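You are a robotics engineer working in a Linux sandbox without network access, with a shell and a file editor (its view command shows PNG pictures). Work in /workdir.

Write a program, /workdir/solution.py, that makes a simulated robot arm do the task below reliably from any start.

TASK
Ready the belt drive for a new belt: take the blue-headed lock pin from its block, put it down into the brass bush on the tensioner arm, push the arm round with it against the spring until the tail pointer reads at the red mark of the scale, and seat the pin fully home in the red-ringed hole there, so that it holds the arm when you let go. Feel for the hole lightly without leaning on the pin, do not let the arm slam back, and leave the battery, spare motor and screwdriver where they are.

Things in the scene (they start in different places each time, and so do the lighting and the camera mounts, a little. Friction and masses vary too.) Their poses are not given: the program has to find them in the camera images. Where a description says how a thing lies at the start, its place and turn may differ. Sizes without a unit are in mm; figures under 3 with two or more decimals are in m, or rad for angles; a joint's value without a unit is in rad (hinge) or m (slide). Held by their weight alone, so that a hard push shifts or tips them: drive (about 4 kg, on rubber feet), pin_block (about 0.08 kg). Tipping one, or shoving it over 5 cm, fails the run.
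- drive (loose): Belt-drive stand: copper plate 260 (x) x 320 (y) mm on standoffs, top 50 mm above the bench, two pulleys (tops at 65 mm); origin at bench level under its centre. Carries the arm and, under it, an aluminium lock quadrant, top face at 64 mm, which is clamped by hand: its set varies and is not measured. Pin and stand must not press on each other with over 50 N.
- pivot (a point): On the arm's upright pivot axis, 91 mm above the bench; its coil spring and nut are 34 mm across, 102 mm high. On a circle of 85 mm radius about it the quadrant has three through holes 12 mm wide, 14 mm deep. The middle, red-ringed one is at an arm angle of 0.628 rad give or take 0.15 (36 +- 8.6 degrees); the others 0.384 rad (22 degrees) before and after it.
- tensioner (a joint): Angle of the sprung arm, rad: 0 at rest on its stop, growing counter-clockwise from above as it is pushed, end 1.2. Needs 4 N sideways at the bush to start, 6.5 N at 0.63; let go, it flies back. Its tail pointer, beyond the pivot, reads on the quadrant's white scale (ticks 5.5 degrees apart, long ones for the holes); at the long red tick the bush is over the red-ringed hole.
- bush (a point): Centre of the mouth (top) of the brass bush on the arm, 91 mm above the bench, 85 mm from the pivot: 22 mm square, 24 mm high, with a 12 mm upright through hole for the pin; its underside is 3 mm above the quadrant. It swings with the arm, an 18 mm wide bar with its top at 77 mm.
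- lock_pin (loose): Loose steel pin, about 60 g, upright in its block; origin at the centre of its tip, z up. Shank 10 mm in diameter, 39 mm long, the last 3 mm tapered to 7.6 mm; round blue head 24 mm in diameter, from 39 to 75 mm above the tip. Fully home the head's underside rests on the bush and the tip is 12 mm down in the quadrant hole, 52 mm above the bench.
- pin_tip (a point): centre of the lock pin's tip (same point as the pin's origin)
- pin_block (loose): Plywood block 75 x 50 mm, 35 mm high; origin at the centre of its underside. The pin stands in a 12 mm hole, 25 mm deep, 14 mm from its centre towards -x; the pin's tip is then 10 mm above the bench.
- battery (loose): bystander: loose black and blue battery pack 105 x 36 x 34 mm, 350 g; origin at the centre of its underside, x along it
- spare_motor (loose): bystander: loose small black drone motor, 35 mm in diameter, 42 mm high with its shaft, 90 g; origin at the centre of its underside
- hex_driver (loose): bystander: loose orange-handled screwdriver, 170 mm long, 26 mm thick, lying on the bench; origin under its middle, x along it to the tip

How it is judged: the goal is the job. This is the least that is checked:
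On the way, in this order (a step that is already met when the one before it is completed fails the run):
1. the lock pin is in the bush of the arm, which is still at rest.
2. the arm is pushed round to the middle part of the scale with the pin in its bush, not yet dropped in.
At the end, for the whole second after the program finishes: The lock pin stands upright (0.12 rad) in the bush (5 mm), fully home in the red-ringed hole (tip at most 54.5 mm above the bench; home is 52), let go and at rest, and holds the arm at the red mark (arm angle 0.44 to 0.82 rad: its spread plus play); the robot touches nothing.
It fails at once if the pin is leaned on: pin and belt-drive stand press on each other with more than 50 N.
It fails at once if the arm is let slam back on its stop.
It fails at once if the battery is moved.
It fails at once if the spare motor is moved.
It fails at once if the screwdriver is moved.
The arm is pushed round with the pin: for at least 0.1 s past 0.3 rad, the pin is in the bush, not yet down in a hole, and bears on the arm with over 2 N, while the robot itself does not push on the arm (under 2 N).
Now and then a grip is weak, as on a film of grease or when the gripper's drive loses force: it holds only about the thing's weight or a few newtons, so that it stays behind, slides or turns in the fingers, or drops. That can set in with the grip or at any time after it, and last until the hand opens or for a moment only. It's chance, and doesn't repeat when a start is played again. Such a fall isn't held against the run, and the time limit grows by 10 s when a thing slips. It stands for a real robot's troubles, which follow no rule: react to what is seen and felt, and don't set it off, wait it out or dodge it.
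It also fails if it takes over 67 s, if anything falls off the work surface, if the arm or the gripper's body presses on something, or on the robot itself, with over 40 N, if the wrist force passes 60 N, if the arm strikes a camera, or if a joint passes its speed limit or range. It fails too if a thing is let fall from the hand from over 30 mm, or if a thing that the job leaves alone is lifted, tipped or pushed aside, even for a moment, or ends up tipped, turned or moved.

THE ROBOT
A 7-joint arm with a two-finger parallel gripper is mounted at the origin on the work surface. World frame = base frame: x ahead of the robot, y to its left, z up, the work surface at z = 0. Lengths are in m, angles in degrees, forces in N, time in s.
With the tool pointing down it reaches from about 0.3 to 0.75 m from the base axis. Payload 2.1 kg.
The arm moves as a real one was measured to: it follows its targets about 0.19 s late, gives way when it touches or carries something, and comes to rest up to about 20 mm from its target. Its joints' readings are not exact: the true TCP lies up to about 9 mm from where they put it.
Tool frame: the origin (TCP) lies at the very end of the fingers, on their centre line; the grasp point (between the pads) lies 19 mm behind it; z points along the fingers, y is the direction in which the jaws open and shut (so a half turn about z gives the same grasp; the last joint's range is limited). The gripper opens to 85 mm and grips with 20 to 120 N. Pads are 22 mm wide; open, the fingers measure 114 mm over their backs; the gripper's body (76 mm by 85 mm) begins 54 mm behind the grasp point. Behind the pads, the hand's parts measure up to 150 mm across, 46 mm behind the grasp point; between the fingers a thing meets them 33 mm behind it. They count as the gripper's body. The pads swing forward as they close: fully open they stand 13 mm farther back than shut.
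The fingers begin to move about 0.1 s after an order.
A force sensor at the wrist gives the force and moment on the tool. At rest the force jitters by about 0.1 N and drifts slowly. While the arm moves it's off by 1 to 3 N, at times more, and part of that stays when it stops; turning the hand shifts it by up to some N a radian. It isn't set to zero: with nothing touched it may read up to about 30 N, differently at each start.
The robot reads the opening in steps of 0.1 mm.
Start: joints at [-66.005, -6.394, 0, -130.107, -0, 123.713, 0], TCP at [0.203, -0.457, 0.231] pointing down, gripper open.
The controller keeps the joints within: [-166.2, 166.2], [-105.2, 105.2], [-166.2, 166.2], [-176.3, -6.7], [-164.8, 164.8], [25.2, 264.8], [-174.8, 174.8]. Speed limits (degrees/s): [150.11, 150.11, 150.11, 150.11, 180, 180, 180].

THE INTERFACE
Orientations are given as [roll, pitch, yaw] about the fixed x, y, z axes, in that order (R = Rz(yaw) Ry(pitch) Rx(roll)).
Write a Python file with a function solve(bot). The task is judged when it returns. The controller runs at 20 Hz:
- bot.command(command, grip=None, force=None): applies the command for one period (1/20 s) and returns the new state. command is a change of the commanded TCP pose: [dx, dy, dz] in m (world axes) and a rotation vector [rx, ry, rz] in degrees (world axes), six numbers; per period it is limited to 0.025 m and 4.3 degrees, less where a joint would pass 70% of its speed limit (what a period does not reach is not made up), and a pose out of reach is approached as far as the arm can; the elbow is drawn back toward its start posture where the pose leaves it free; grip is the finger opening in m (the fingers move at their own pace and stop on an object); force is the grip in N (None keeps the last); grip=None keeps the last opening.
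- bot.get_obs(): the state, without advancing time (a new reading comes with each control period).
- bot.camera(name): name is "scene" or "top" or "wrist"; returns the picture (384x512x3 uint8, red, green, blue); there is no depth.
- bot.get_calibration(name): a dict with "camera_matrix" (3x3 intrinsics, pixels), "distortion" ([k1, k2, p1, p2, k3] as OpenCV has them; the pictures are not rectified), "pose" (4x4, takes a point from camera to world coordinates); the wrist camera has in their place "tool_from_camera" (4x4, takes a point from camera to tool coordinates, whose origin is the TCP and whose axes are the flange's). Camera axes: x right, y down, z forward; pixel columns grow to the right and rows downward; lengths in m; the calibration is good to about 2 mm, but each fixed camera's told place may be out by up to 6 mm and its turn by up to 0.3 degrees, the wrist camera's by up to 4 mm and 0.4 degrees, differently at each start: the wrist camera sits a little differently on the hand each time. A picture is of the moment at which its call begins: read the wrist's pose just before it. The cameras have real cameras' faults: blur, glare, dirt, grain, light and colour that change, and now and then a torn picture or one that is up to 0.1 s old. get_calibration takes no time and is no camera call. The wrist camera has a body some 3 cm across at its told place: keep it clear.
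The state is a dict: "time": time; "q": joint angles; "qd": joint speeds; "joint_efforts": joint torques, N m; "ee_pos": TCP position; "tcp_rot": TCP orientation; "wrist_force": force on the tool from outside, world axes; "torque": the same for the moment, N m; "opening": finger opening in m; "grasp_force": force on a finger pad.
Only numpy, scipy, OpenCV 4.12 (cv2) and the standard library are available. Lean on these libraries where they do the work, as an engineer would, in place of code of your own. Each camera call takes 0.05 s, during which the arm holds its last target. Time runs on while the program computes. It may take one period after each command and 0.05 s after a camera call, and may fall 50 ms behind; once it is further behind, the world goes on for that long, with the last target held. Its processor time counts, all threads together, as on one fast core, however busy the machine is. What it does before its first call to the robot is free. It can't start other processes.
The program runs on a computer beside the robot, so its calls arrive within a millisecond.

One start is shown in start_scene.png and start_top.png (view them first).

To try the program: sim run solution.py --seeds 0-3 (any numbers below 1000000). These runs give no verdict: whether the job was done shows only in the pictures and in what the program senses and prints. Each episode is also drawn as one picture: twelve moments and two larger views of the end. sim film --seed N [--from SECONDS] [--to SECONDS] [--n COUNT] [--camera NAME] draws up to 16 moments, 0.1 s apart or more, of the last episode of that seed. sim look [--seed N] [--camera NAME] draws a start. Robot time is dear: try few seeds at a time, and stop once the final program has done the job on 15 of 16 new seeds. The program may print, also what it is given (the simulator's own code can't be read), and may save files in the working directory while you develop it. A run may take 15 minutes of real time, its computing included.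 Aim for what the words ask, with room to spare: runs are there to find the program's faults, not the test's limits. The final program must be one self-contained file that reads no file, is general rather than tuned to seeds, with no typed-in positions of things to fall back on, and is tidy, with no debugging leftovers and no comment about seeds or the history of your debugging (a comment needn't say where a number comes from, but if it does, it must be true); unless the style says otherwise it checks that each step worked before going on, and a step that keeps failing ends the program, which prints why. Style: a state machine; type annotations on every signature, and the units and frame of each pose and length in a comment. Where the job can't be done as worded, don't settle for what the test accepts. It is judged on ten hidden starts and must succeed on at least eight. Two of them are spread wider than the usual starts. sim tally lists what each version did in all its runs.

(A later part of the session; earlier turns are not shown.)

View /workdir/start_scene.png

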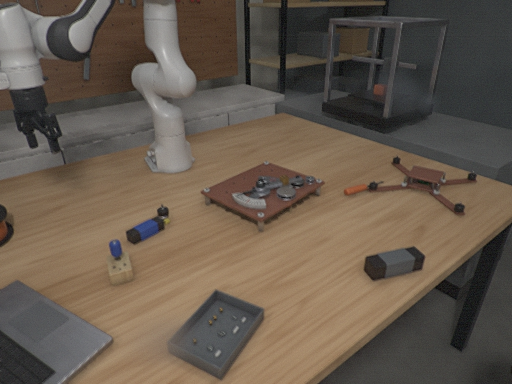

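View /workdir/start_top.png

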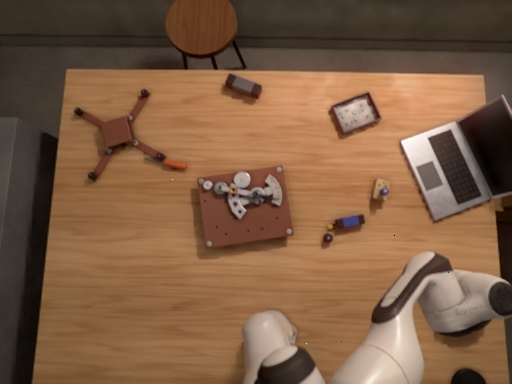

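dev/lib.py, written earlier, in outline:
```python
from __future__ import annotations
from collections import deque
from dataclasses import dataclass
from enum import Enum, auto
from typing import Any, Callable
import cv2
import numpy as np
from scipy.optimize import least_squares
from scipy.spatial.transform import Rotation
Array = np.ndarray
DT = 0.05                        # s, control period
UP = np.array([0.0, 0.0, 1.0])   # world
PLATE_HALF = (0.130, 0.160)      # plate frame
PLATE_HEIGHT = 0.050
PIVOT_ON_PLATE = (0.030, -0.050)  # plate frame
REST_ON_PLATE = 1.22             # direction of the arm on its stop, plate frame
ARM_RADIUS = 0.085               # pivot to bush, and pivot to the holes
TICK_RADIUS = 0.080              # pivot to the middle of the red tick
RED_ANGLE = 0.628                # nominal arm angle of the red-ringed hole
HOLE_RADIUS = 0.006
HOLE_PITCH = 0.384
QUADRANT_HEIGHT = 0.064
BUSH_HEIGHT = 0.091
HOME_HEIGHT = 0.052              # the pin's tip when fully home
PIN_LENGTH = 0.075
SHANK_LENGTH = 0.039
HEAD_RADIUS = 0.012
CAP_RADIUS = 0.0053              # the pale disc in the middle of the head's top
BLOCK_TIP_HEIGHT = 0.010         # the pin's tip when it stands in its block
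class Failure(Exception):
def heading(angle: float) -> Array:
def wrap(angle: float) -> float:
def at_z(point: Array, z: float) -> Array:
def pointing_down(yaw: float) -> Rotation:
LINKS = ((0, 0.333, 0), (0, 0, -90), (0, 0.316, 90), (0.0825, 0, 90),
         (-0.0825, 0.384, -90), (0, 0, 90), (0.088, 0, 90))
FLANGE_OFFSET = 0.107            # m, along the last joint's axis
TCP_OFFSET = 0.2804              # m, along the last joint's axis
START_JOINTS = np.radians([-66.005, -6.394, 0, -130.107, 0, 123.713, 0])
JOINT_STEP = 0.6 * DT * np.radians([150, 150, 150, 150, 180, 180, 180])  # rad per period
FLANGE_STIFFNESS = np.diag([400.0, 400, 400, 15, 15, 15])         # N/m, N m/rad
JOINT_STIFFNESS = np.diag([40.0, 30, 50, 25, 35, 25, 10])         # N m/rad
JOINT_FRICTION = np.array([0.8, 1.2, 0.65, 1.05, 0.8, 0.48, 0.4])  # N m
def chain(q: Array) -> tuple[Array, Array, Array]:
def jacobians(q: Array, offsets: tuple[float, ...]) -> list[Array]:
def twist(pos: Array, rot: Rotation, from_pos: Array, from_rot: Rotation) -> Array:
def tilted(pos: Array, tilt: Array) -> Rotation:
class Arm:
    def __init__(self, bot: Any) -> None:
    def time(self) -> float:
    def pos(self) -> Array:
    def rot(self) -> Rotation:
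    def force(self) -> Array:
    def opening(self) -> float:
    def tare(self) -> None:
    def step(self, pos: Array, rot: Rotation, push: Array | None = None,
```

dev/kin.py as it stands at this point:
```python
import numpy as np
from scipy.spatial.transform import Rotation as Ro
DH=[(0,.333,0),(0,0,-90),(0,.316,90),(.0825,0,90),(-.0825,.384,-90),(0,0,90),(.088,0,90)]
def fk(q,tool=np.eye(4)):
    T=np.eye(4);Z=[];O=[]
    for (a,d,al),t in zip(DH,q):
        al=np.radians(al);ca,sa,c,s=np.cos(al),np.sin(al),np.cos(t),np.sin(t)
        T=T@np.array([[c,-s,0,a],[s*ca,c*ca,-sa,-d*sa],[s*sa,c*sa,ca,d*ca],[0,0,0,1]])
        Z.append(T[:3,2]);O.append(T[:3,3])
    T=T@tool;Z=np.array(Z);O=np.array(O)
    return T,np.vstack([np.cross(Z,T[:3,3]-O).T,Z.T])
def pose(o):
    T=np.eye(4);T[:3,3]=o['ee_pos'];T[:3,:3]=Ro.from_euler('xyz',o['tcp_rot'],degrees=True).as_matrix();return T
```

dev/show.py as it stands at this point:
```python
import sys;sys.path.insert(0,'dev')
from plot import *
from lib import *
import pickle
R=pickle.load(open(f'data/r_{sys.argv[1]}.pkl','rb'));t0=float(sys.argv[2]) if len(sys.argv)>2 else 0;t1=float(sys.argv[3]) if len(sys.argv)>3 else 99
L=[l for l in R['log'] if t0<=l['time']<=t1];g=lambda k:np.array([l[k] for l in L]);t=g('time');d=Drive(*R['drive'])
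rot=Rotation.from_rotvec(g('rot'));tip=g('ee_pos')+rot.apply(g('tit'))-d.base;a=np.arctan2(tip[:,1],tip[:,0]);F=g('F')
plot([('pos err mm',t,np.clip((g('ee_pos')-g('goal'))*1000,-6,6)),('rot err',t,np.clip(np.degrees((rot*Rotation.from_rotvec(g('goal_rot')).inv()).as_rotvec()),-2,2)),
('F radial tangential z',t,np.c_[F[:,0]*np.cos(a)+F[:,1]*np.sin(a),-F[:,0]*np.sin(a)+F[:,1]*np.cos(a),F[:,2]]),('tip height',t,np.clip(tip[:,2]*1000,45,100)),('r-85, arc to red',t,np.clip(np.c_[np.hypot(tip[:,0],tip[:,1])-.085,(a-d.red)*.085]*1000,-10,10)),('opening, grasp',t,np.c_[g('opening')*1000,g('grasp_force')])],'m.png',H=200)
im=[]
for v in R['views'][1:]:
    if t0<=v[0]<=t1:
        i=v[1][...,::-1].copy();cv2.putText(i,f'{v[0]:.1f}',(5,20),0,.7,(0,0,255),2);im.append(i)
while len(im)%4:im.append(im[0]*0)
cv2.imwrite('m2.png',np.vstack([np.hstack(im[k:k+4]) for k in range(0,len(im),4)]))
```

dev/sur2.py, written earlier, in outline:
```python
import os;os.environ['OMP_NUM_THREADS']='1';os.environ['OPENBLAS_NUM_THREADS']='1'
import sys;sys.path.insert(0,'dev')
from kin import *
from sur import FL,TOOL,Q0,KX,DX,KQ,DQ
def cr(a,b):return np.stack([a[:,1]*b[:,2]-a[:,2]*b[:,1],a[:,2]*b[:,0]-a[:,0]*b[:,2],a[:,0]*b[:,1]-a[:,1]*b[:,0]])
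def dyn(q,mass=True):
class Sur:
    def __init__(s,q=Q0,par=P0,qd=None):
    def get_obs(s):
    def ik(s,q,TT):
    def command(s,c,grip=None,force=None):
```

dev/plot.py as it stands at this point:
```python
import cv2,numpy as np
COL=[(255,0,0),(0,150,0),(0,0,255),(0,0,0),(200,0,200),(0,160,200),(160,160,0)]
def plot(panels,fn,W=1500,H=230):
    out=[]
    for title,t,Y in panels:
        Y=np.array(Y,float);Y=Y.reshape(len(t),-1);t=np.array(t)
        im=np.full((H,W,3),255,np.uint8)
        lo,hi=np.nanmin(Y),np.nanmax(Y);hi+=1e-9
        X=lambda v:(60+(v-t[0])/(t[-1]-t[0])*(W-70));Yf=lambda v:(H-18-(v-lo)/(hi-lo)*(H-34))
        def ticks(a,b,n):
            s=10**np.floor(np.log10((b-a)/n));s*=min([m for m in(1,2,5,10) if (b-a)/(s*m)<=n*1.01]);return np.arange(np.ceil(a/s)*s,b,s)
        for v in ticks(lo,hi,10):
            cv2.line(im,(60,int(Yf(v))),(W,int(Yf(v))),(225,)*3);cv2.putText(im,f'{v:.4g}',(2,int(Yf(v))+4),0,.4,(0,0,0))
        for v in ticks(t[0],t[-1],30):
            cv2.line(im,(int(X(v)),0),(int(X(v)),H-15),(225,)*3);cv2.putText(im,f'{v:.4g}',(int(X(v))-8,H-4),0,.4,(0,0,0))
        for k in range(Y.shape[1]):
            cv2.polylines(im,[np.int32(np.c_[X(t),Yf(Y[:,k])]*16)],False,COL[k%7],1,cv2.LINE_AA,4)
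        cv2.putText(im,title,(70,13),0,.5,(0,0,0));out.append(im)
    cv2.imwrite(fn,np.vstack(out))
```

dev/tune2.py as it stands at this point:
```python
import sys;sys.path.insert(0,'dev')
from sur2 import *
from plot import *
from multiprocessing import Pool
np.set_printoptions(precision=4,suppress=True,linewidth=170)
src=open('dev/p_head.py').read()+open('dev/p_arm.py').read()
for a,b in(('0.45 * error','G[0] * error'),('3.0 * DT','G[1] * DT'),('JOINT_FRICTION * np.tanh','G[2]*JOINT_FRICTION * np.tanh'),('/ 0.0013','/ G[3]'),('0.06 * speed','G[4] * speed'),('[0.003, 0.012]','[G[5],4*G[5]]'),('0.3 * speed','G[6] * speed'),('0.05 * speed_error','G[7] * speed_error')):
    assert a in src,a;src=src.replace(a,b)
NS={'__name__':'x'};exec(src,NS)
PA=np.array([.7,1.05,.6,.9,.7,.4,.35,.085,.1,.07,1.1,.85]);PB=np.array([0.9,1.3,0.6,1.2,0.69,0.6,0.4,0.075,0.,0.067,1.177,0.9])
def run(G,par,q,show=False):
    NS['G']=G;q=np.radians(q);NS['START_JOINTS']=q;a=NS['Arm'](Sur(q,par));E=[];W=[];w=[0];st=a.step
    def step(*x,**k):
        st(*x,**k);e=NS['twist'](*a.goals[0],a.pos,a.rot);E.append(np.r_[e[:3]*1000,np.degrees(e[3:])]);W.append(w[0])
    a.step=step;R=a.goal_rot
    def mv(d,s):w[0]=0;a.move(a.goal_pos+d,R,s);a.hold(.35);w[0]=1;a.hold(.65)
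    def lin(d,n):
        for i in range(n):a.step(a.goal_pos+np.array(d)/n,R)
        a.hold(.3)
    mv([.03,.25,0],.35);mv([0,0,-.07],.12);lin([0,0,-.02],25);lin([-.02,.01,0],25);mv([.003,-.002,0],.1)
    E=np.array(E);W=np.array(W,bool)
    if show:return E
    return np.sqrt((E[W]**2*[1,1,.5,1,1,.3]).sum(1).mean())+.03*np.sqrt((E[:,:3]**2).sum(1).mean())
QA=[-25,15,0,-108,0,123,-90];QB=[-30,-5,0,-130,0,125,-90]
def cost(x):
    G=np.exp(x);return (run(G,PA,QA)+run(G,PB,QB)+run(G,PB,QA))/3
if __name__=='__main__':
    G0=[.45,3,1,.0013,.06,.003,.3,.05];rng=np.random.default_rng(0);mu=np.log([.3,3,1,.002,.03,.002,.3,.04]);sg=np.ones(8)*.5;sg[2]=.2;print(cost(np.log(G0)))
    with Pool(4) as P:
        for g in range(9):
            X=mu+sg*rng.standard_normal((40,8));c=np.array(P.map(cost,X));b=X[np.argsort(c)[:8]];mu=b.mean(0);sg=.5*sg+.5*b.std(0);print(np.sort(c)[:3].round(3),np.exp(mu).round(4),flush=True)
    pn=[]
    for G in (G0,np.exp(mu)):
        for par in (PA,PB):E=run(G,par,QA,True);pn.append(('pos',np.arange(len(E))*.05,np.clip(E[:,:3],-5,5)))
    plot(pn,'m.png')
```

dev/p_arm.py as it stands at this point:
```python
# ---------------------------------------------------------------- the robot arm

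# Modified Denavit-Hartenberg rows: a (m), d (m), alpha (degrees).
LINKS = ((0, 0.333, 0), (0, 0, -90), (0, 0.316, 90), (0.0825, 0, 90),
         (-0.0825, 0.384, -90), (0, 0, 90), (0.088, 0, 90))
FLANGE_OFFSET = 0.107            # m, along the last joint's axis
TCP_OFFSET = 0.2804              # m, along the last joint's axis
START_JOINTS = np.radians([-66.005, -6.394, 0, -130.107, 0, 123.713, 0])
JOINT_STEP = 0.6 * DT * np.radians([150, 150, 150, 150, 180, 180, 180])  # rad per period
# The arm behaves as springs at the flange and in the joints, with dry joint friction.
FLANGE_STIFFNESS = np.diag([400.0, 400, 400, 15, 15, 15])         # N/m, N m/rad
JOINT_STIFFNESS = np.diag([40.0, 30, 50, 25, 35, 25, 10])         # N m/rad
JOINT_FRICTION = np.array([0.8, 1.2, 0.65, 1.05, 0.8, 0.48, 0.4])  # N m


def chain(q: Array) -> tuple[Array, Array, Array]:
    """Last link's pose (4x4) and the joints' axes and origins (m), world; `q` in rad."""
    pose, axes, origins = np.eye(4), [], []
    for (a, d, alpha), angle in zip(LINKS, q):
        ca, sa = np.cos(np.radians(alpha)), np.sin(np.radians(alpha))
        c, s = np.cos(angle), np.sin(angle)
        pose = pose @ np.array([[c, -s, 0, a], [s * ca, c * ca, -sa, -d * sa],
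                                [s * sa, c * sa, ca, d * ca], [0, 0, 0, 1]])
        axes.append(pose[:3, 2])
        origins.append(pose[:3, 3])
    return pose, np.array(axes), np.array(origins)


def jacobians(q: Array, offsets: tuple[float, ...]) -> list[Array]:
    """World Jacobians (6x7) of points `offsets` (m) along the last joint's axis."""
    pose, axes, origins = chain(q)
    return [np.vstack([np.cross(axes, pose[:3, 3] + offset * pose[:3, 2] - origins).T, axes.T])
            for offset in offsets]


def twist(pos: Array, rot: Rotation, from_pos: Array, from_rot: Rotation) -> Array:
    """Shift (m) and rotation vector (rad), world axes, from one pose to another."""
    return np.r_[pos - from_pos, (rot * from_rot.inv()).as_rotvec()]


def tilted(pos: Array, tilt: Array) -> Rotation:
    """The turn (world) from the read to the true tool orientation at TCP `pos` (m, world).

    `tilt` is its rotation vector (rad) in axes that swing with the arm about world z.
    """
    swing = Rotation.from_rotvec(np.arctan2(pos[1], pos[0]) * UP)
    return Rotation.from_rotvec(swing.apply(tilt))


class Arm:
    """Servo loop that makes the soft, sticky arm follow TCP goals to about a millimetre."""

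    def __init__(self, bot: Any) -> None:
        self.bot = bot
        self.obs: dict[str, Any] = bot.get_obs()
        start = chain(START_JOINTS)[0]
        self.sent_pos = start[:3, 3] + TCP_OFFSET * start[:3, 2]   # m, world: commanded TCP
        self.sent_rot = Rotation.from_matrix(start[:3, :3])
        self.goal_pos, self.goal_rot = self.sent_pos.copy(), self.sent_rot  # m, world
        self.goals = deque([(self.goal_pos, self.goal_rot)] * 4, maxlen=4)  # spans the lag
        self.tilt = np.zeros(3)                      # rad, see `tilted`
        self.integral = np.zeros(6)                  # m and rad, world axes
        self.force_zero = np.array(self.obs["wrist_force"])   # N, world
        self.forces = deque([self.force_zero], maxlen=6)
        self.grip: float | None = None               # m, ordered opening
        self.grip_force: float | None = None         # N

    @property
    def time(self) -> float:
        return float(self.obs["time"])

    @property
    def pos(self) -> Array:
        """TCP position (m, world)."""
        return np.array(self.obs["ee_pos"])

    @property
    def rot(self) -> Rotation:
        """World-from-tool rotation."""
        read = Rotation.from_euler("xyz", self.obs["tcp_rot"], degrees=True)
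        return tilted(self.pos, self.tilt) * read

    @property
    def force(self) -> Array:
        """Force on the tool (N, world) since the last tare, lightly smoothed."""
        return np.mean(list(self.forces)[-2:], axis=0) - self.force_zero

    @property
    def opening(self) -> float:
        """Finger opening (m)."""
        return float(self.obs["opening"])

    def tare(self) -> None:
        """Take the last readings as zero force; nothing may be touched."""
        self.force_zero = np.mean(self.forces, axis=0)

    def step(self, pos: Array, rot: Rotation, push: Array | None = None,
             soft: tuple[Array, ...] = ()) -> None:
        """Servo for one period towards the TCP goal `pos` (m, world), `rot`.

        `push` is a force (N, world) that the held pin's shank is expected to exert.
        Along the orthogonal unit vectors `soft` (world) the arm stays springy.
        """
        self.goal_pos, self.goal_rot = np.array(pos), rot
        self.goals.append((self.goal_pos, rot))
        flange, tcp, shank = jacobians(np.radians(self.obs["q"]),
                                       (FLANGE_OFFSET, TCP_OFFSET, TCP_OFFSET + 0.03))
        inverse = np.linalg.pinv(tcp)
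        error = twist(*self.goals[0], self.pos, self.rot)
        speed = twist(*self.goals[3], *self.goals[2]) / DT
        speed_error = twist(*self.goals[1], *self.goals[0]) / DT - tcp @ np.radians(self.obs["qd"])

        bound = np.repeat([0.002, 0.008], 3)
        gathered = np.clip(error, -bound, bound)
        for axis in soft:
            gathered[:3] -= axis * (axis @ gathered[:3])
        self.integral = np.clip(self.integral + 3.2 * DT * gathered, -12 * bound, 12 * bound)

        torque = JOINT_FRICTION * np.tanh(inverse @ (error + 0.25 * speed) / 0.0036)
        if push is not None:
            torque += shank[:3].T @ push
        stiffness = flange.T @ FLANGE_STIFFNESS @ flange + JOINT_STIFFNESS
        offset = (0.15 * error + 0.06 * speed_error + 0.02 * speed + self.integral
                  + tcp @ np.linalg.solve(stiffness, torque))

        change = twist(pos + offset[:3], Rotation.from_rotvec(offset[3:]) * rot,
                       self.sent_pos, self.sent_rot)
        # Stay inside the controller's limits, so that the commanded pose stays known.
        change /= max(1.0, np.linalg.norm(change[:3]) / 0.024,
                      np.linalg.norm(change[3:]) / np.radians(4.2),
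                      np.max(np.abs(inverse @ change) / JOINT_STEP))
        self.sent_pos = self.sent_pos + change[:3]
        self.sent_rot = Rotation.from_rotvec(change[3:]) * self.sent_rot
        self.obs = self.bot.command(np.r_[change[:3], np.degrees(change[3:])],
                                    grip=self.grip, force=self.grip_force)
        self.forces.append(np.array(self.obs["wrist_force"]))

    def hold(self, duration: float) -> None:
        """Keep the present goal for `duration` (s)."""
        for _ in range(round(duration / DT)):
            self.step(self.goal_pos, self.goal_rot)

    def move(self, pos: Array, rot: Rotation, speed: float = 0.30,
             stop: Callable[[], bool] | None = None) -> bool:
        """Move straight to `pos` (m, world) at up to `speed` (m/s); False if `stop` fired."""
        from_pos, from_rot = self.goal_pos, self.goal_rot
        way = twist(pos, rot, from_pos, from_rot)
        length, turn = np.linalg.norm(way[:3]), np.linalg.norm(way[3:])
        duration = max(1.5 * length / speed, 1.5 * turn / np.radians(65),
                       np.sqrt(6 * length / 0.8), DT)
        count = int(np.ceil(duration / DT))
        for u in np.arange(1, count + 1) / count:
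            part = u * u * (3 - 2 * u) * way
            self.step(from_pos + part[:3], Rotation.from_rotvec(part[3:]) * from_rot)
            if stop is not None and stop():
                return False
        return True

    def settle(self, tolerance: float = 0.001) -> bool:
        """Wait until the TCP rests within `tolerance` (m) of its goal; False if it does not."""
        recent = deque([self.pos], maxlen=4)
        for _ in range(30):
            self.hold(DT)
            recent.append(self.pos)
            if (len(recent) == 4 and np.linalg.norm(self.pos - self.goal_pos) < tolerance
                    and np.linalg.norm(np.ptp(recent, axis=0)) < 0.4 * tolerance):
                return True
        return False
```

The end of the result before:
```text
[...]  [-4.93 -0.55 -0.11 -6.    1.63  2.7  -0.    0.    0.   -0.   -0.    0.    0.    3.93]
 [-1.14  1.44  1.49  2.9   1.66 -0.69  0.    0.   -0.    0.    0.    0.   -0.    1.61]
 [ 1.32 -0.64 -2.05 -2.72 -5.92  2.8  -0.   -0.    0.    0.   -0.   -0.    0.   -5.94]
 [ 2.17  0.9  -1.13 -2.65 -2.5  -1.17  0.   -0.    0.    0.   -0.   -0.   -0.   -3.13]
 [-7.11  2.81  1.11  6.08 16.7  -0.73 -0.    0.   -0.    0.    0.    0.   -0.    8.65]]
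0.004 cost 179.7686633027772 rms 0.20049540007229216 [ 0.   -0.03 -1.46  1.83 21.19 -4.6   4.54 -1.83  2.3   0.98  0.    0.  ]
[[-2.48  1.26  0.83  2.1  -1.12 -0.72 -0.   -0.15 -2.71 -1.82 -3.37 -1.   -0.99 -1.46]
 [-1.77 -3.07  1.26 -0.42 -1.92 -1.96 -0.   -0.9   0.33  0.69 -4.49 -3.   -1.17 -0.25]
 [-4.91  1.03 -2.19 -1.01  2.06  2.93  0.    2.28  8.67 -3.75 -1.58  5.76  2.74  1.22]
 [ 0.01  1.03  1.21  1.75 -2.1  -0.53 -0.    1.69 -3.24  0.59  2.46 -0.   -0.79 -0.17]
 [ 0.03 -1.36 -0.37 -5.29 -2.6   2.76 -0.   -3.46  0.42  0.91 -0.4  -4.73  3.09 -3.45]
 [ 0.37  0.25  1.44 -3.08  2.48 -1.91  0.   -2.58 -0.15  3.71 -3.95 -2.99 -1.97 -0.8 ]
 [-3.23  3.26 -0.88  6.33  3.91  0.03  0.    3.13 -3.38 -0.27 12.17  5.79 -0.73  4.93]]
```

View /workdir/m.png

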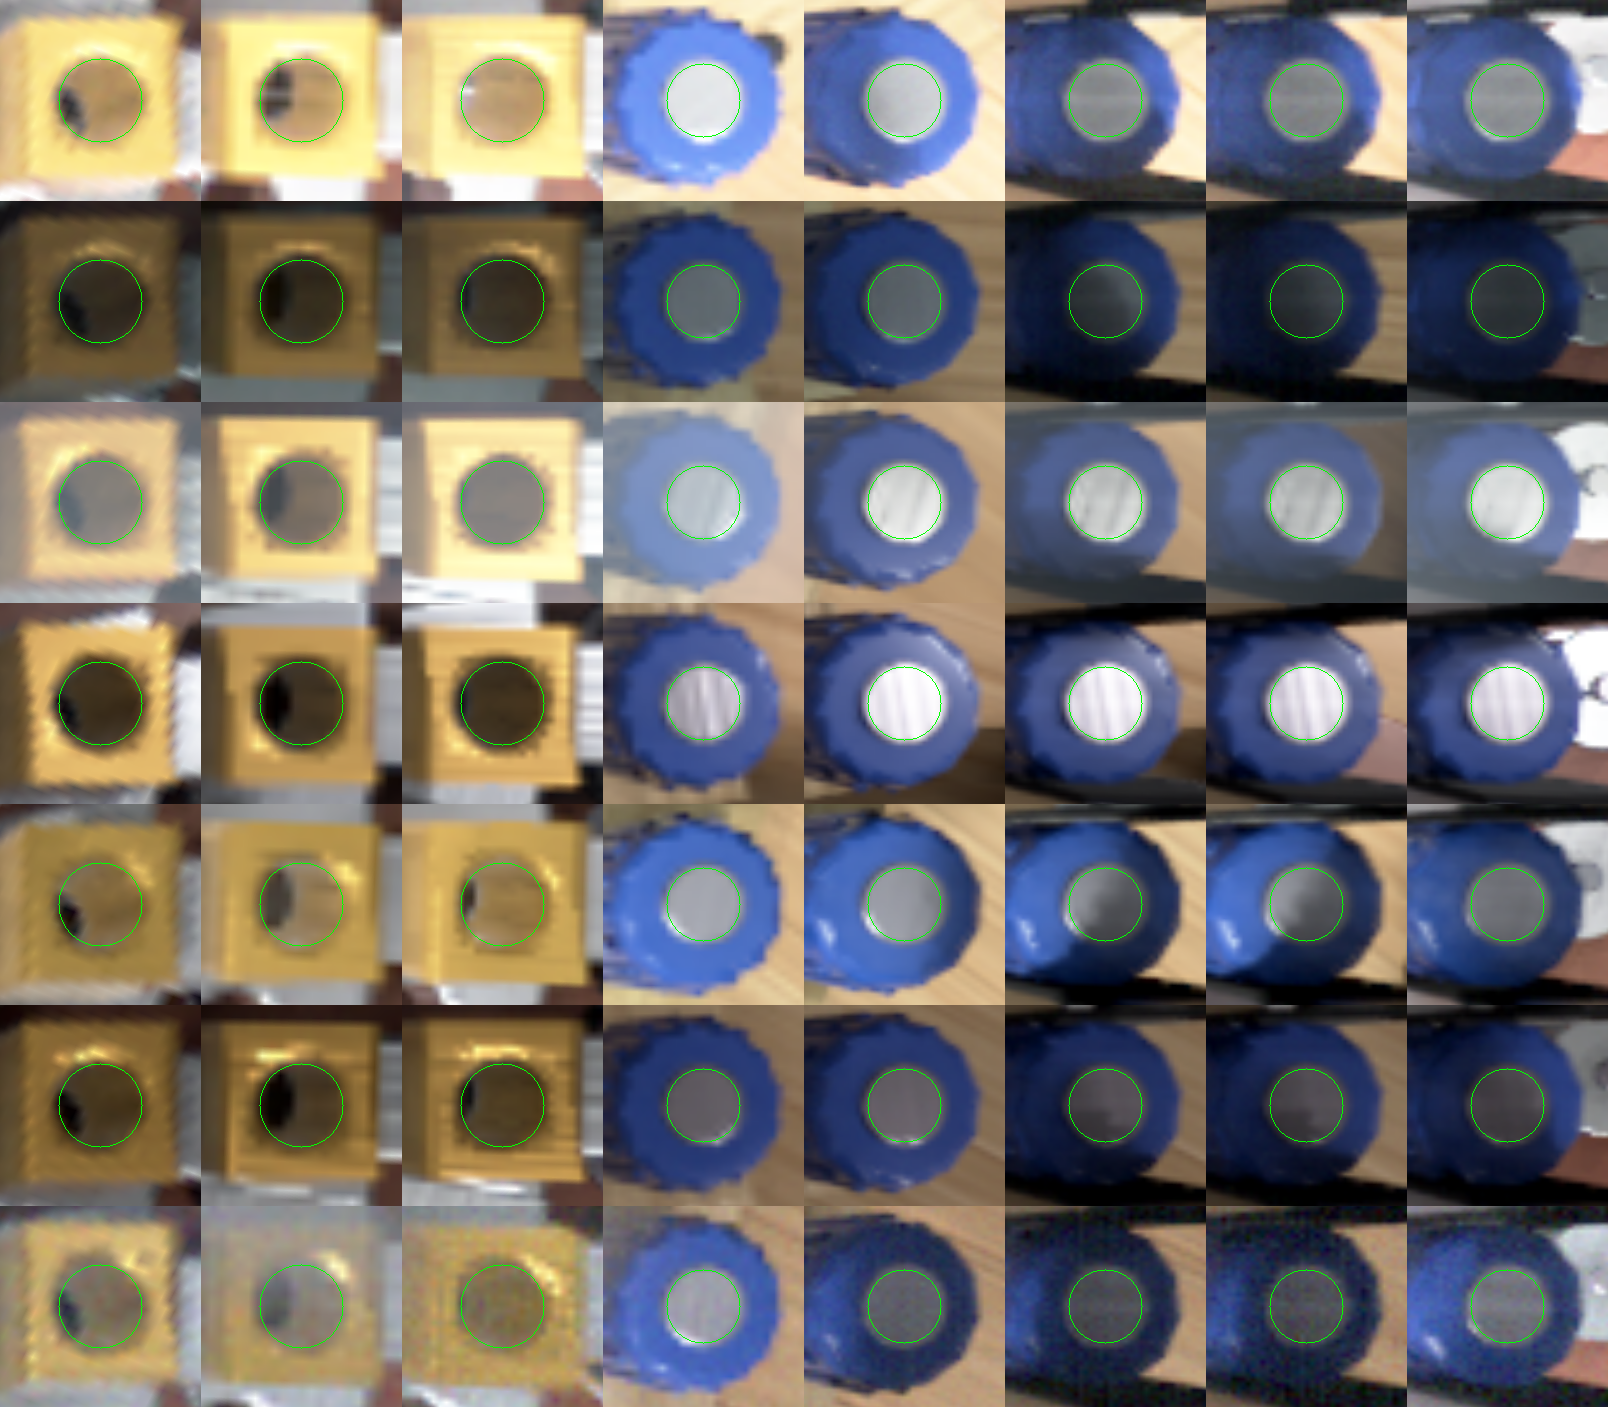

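```bash
cd /workdir; cat > dev/t5.py <<'E'
import sys;sys.path.insert(0,'dev')
from lib import *
from kin import fk
import pickle
np.set_printoptions(precision=2,suppress=True,linewidth=170)
O=pickle.load(open('data/sight.pkl','rb'));TL=np.eye(4);TL[2,3]=.2804
for mode in ('tilt','joint','joint5'):
  print(mode)
  for base,rest,red,c0,K,M0,Q,S in O:
    def un(y):
        M=M0.copy();M[:2,3]+=y[5:7];M[:3,:3]=Rotation.from_rotvec(y[7:10]).as_matrix()@M[:3,:3];T={}
        for k,q in Q.items():
            if mode=='tilt':T[k]=fk(np.radians(q),TL)[0];T[k][:3,:3]=tilted(T[k][:3,3],y[10:13]).as_matrix()@T[k][:3,:3]
            else:T[k]=fk(np.radians(q)+y[10:17],TL)[0]
        return Drive(y[:3],y[3],y[4]),M,T
    pr=dict(tilt=[.025,.015,.015,1,1,1,1],joint=[.012]*7,joint5=[.004]*4+[.03,.004,.004])[mode]
    def res(y):
        d,M,T=un(y);P=[d.point(d.red,.064),d.point(d.red,.0662,-.0783),d.point(d.rest,.091)]
        return np.r_[np.ravel([(View(None,K,T[k],M).project(P[i])-px)/.2 for k,i,px in S if i<3]),y[5:7]/.0023,y[7:10]/.004,y[10:]/pr,y[2]/.008]
    f=least_squares(res,np.r_[base,rest,red,np.zeros(12)]);d,M,T=un(f.x)
    c=[View(None,K,T[k],M).on_level(px,d.base[2]+.0858) for k,i,px in S if i==3]
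    print(round(f.cost,1),f.x[[2,5,6]]*1e3,f.x[10:]*1e3,'pin shift tool xy',(T[6][:3,:3].T@(c[2]-c[1]))[:2]*1e3)
E
python3 dev/t5.py; python3 dev/show.py 7f4e4
```

View /workdir/m.png

```text
tilt
8.8 [ 0.21 -3.08  0.05] [25.7   7.15  0.29  0.    0.    0.    0.  ] pin shift tool xy [-0.1 -0.2]
7.6 [-0.74 -2.44 -2.77] [23.22  1.66 -1.54  0.    0.    0.    0.  ] pin shift tool xy [ 0.37 -0.32]
16.5 [-1.02 -4.19 -0.04] [31.03 -4.13  2.67  0.    0.    0.    0.  ] pin shift tool xy [-1.18 -0.05]
6.0 [ 0.17 -0.68 -0.1 ] [36.03  5.14  0.15  0.    0.    0.    0.  ] pin shift tool xy [-0.35 -0.18]
4.0 [-3.83 -0.19 -0.49] [18.67  6.41  1.11  0.    0.    0.    0.  ] pin shift tool xy [1.61 0.47]
5.1 [-2.73  0.8   0.39] [21.6   1.84  2.56  0.    0.    0.    0.  ] pin shift tool xy [-0.05 -0.48]
30.1 [-0.46 -1.15  1.27] [54.53 -2.73  4.84  0.    0.    0.    0.  ] pin shift tool xy [ 0.23 -0.58]
joint
4.8 [-0.18 -2.71  0.42] [ 0.    5.06 -1.96  6.18 17.89 -9.18 -1.56] pin shift tool xy [-0.14 -0.24]
3.1 [ 1.03 -1.98 -2.71] [-0.   -1.49 -4.79  1.2  14.56 -4.94  1.49] pin shift tool xy [ 0.33 -0.05]
9.5 [-3.42 -3.75  0.48] [ 0.    2.77 16.39 -4.93 22.15  3.76 -3.49] pin shift tool xy [-0.64 -0.09]
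4.1 [-0.95 -0.45  0.49] [ 0.    7.44 -1.15  5.72 22.51 -8.74 -1.06] pin shift tool xy [-0.38  0.01]
2.4 [-1.93 -0.39 -0.23] [ -0.    -1.72 -10.03   3.17  14.4   -4.99  -0.69] pin shift tool xy [1.6  0.25]
2.0 [0.88 0.69 0.76] [-0.   -1.89 -0.78  5.46 16.32 -3.47 -0.91] pin shift tool xy [-0.13 -0.52]
18.2 [-1.07 -0.92  2.05] [  0.     7.65 -19.84   6.53  39.42   5.32  -3.94] pin shift tool xy [ 0.44 -0.87]
joint5
5.1 [ 0.42 -2.22  1.01] [ 0.    0.25  0.04  0.52 19.31 -4.75 -0.18] pin shift tool xy [ 0.01 -0.31]
2.9 [ 0.27 -1.72 -2.32] [-0.   -0.65 -0.3   0.25 16.   -2.78  0.02] pin shift tool xy [ 0.4  -0.12]
9.8 [-0.7  -4.13 -0.03] [-0.    0.86  3.21 -0.36 23.63  1.95 -0.48] pin shift tool xy [-1.16 -0.09]
3.7 [ 0.68 -0.14  1.26] [ 0.    0.83  0.28  0.3  24.39 -4.41 -0.15] pin shift tool xy [-0.2  -0.03]
2.6 [-3.52  0.02  0.17] [ 0.   -0.98 -1.58  0.09 15.48 -2.65 -0.1 ] pin shift tool xy [1.63 0.21]
1.6 [-1.32  1.12  0.99] [-0.   -0.97  0.13  1.06 16.94 -1.63 -0.01] pin shift tool xy [-0.05 -0.54]
16.6 [ 1.13 -0.79  2.  ] [-0.    0.38 -4.43  0.87 41.58  2.98 -0.51] pin shift tool xy [ 0.15 -0.76]
```

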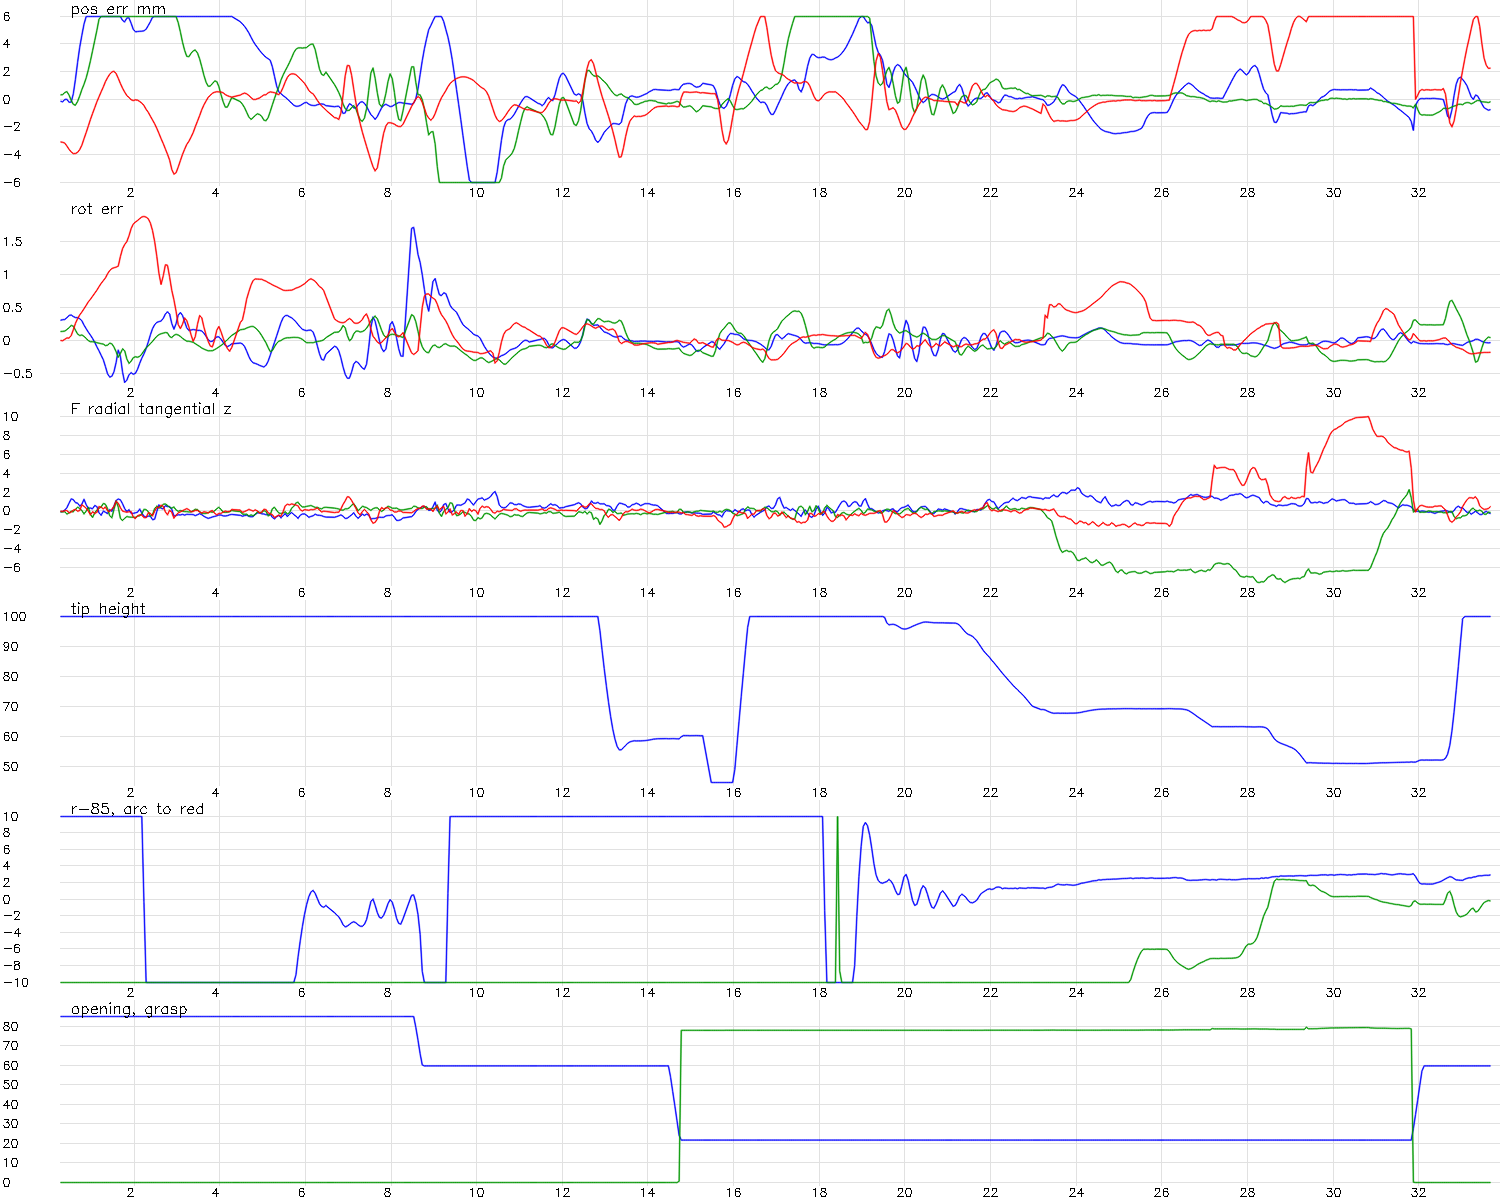

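```bash
cd /workdir; cat > dev/fit2.py <<'E'
import sys;sys.path.insert(0,'dev')
from sur2 import *
import pickle
from plot import *
from scipy.optimize import least_squares
from multiprocessing import Pool
np.set_printoptions(precision=3,suppress=True,linewidth=170)
D=[];pn=[]
for n in ('7f4e4','f1655','5b903'):
    L=pickle.load(open(f'data/r_{n}.pkl','rb'))['log'];t=np.array([l['time'] for l in L]);s=Sur();QC=[]
    for l in L:
        T=np.eye(4);T[:3,3]=l['sent'];T[:3,:3]=Ro.from_rotvec(l['sent_rot']).as_matrix();QC.append(s.ik(s.ik(np.radians(l['q']),T),T))
    D+=[(L,QC,i) for i in range(40,len(L)-16,9) if t[i+15]-t[i-4]<.96 and t[i+15]<21.5 and np.abs([l['qd'] for l in L[i:i+15]]).max()<14]
    pn+=[('I',t,np.array([l['I'][:3] for l in L])*1e3),('q1,3,5',t,np.array([l['q'][[0,2,4]] for l in L]))]
plot(pn,'m.png',H=190);print(len(D))
def res(p):
    r=[]
    for L,QC,i in D:
        s=Sur(np.radians(L[i]['q']),p,np.radians(L[i]['qd']));s.h=[(-.05*k,QC[i-k]) for k in (4,3,2,1,0)]
        for k in range(i+1,i+13):
            s.adv(QC[k]);T=dyn(s.q,0)[0];r+=list((T[:3,3]-L[k]['ee_pos'])*1000)+list(2*np.degrees(Ro.from_matrix(T[:3,:3]@pose(L[k])[:3,:3].T).as_rotvec()))
    return np.array(r)
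with Pool(4) as P:
    print(np.std(res(P0)));f=least_squares(res,P0,diff_step=.03,x_scale=P0,bounds=(0,9),max_nfev=12,loss='soft_l1',f_scale=.5,workers=P.map);print(f.x,np.std(f.fun.reshape(-1,6),0))
E
python3 dev/fit2.py
```

View /workdir/m.png

```text
19
1.1222350922460327
[0.472 1.317 0.09  1.588 0.674 0.742 0.459 0.038 0.984 0.214 1.311 0.861] [0.897 0.705 0.69  0.215 0.215 0.195]
```

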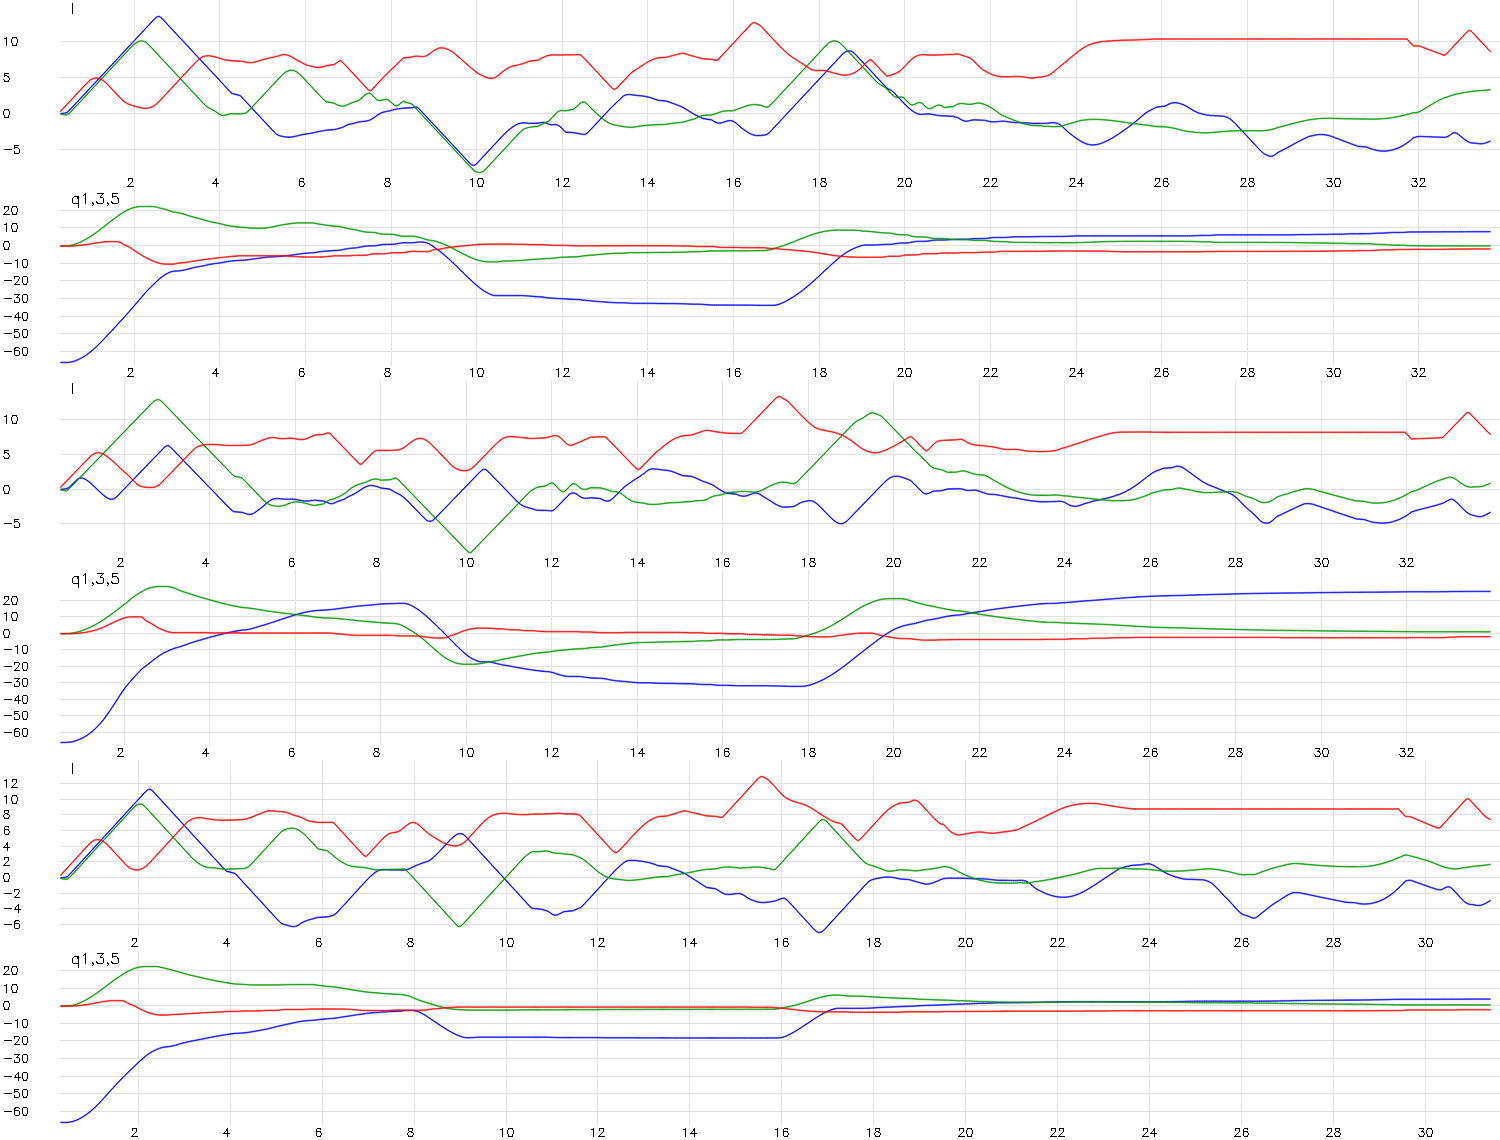

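```bash
cd /workdir; python3 - <<'E'
s=open('dev/p_arm.py').read()
s=s.replace('''        gathered = np.clip(error, -bound, bound)
''','''        # The error while moving fast is mostly lag, which is not to be integrated.
        gathered = np.clip(error, -bound, bound) / (1 + (np.linalg.norm(speed[:3]) / 0.04) ** 2)
''')
s=s.replace('/ 0.0036)','/ FRICTION_WIDTH)').replace('''0.48, 0.4])  # N m
''','''0.48, 0.4])  # N m
FRICTION_WIDTH = np.array([7, 3.6, 7, 3.6, 5, 3.6, 3.6]) * 1e-3    # rad, compensation fades in
''')
open('dev/p_arm.py','w').write(s)
E
cat > dev/tune3.py <<'E'
import sys;sys.path.insert(0,'dev')
from sur2 import *
from plot import *
from multiprocessing import Pool
np.set_printoptions(precision=4,suppress=True,linewidth=170)
src=open('dev/p_head.py').read()+open('dev/p_arm.py').read()
for a,b in(('0.15 * error','G[0] * error'),('3.2 * DT','G[1] * DT'),('/ FRICTION_WIDTH','/ (np.array([G[2],G[3],G[2],G[3],G[4],G[4],G[4]]))'),('0.02 * speed','G[5] * speed'),('0.25 * speed','G[6] * speed'),('0.06 * speed_error','G[7] * speed_error')):
    assert a in src,a;src=src.replace(a,b)
NS={'__name__':'x'};exec(src,NS)
PA=np.array([.7,1.05,.6,.9,.7,.4,.35,.08,.15,.07,1.1,.85]);PB=np.array([0.6,1.3,0.4,1.4,0.69,0.7,0.45,0.05,0.7,0.15,1.25,0.86])
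def run(G,par,q,show=False):
    NS['G']=G;q=np.radians(q);NS['START_JOINTS']=q;a=NS['Arm'](Sur(q,par));a.integral[2]=.007;E=[];W=[];w=[0];st=a.step
    def step(*x,**k):
        st(*x,**k);e=NS['twist'](*a.goals[1],a.pos,a.rot);E.append(np.r_[e[:3]*1000,np.degrees(e[3:])]);W.append(w[0])
    a.step=step;R=a.goal_rot
    def mv(d,s):w[0]=0;a.move(a.goal_pos+d,R,s);a.hold(.35);w[0]=1;a.hold(.65)
    def lin(d,n):
        for i in range(n):a.step(a.goal_pos+np.array(d)/n,R)
        a.hold(.3)
    mv([.03,.25,0],.35);mv([0,0,-.07],.12);lin([0,0,-.02],25);lin([-.02,.01,0],25);mv([.003,-.002,0],.1)
    E=np.array(E);W=np.array(W,bool)
    if show:return E
    return np.sqrt((E[W]**2*[1,1,.5,1,1,.3]).sum(1).mean())+.03*np.sqrt((E[:,:3]**2).sum(1).mean())+3*np.sqrt((np.diff(E[:,:3],axis=0)[W[1:]]**2).sum(1).mean())
QA=[-30,38,12,-80,0,118,-90];QB=[-40,-5,10,-130,0,125,-90]
def cost(x):
    G=np.exp(x);return (run(G,PA,QA)+run(G,PA,QB)+run(G,PB,QA)+run(G,PB,QB))/4
if __name__=='__main__':
    G0=[.15,3.2,.0036,.0036,.0036,.02,.25,.06];rng=np.random.default_rng(0);mu=np.log([.12,3.2,.006,.0036,.004,.03,.25,.05]);sg=np.ones(8)*.4;print(cost(np.log(G0)),cost(mu))
    with Pool(4) as P:
        for g in range(6):
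            X=mu+sg*rng.standard_normal((36,8));c=np.array(P.map(cost,X));b=X[np.argsort(c)[:8]];mu=b.mean(0);sg=.5*sg+.5*b.std(0);print(np.sort(c)[:3].round(3),np.exp(mu).round(4),flush=True)
    pn=[]
    for G in (G0,np.exp(mu)):
        for par in (PA,PB):E=run(G,par,QA,True);pn.append(('pos',np.arange(len(E))*.05,np.clip(E[:,:3],-5,5)))
    plot(pn,'m.png')
E
time python3 dev/tune3.py
```

View /workdir/m.png

```text
2.9616767948301694 2.608084491959292
[2.277 2.296 2.474] [0.1175 2.735  0.0075 0.0037 0.0042 0.0291 0.2747 0.0781]
[2.169 2.232 2.251] [0.1214 2.3079 0.0094 0.0031 0.0052 0.0314 0.2942 0.0765]
[2.084 2.116 2.137] [0.1071 2.2383 0.0109 0.0025 0.0071 0.026  0.2477 0.0743]
[2.06  2.074 2.098] [0.1023 1.9093 0.0117 0.0021 0.0063 0.0269 0.2623 0.0689]
[1.998 2.025 2.026] [0.0985 1.9877 0.0146 0.0021 0.007  0.0258 0.2619 0.0724]
[1.961 1.969 1.992] [0.0911 1.8004 0.0152 0.002  0.0092 0.0231 0.273  0.0739]

real	3m33.641s
user	13m8.720s
sys	0m0.322s
```

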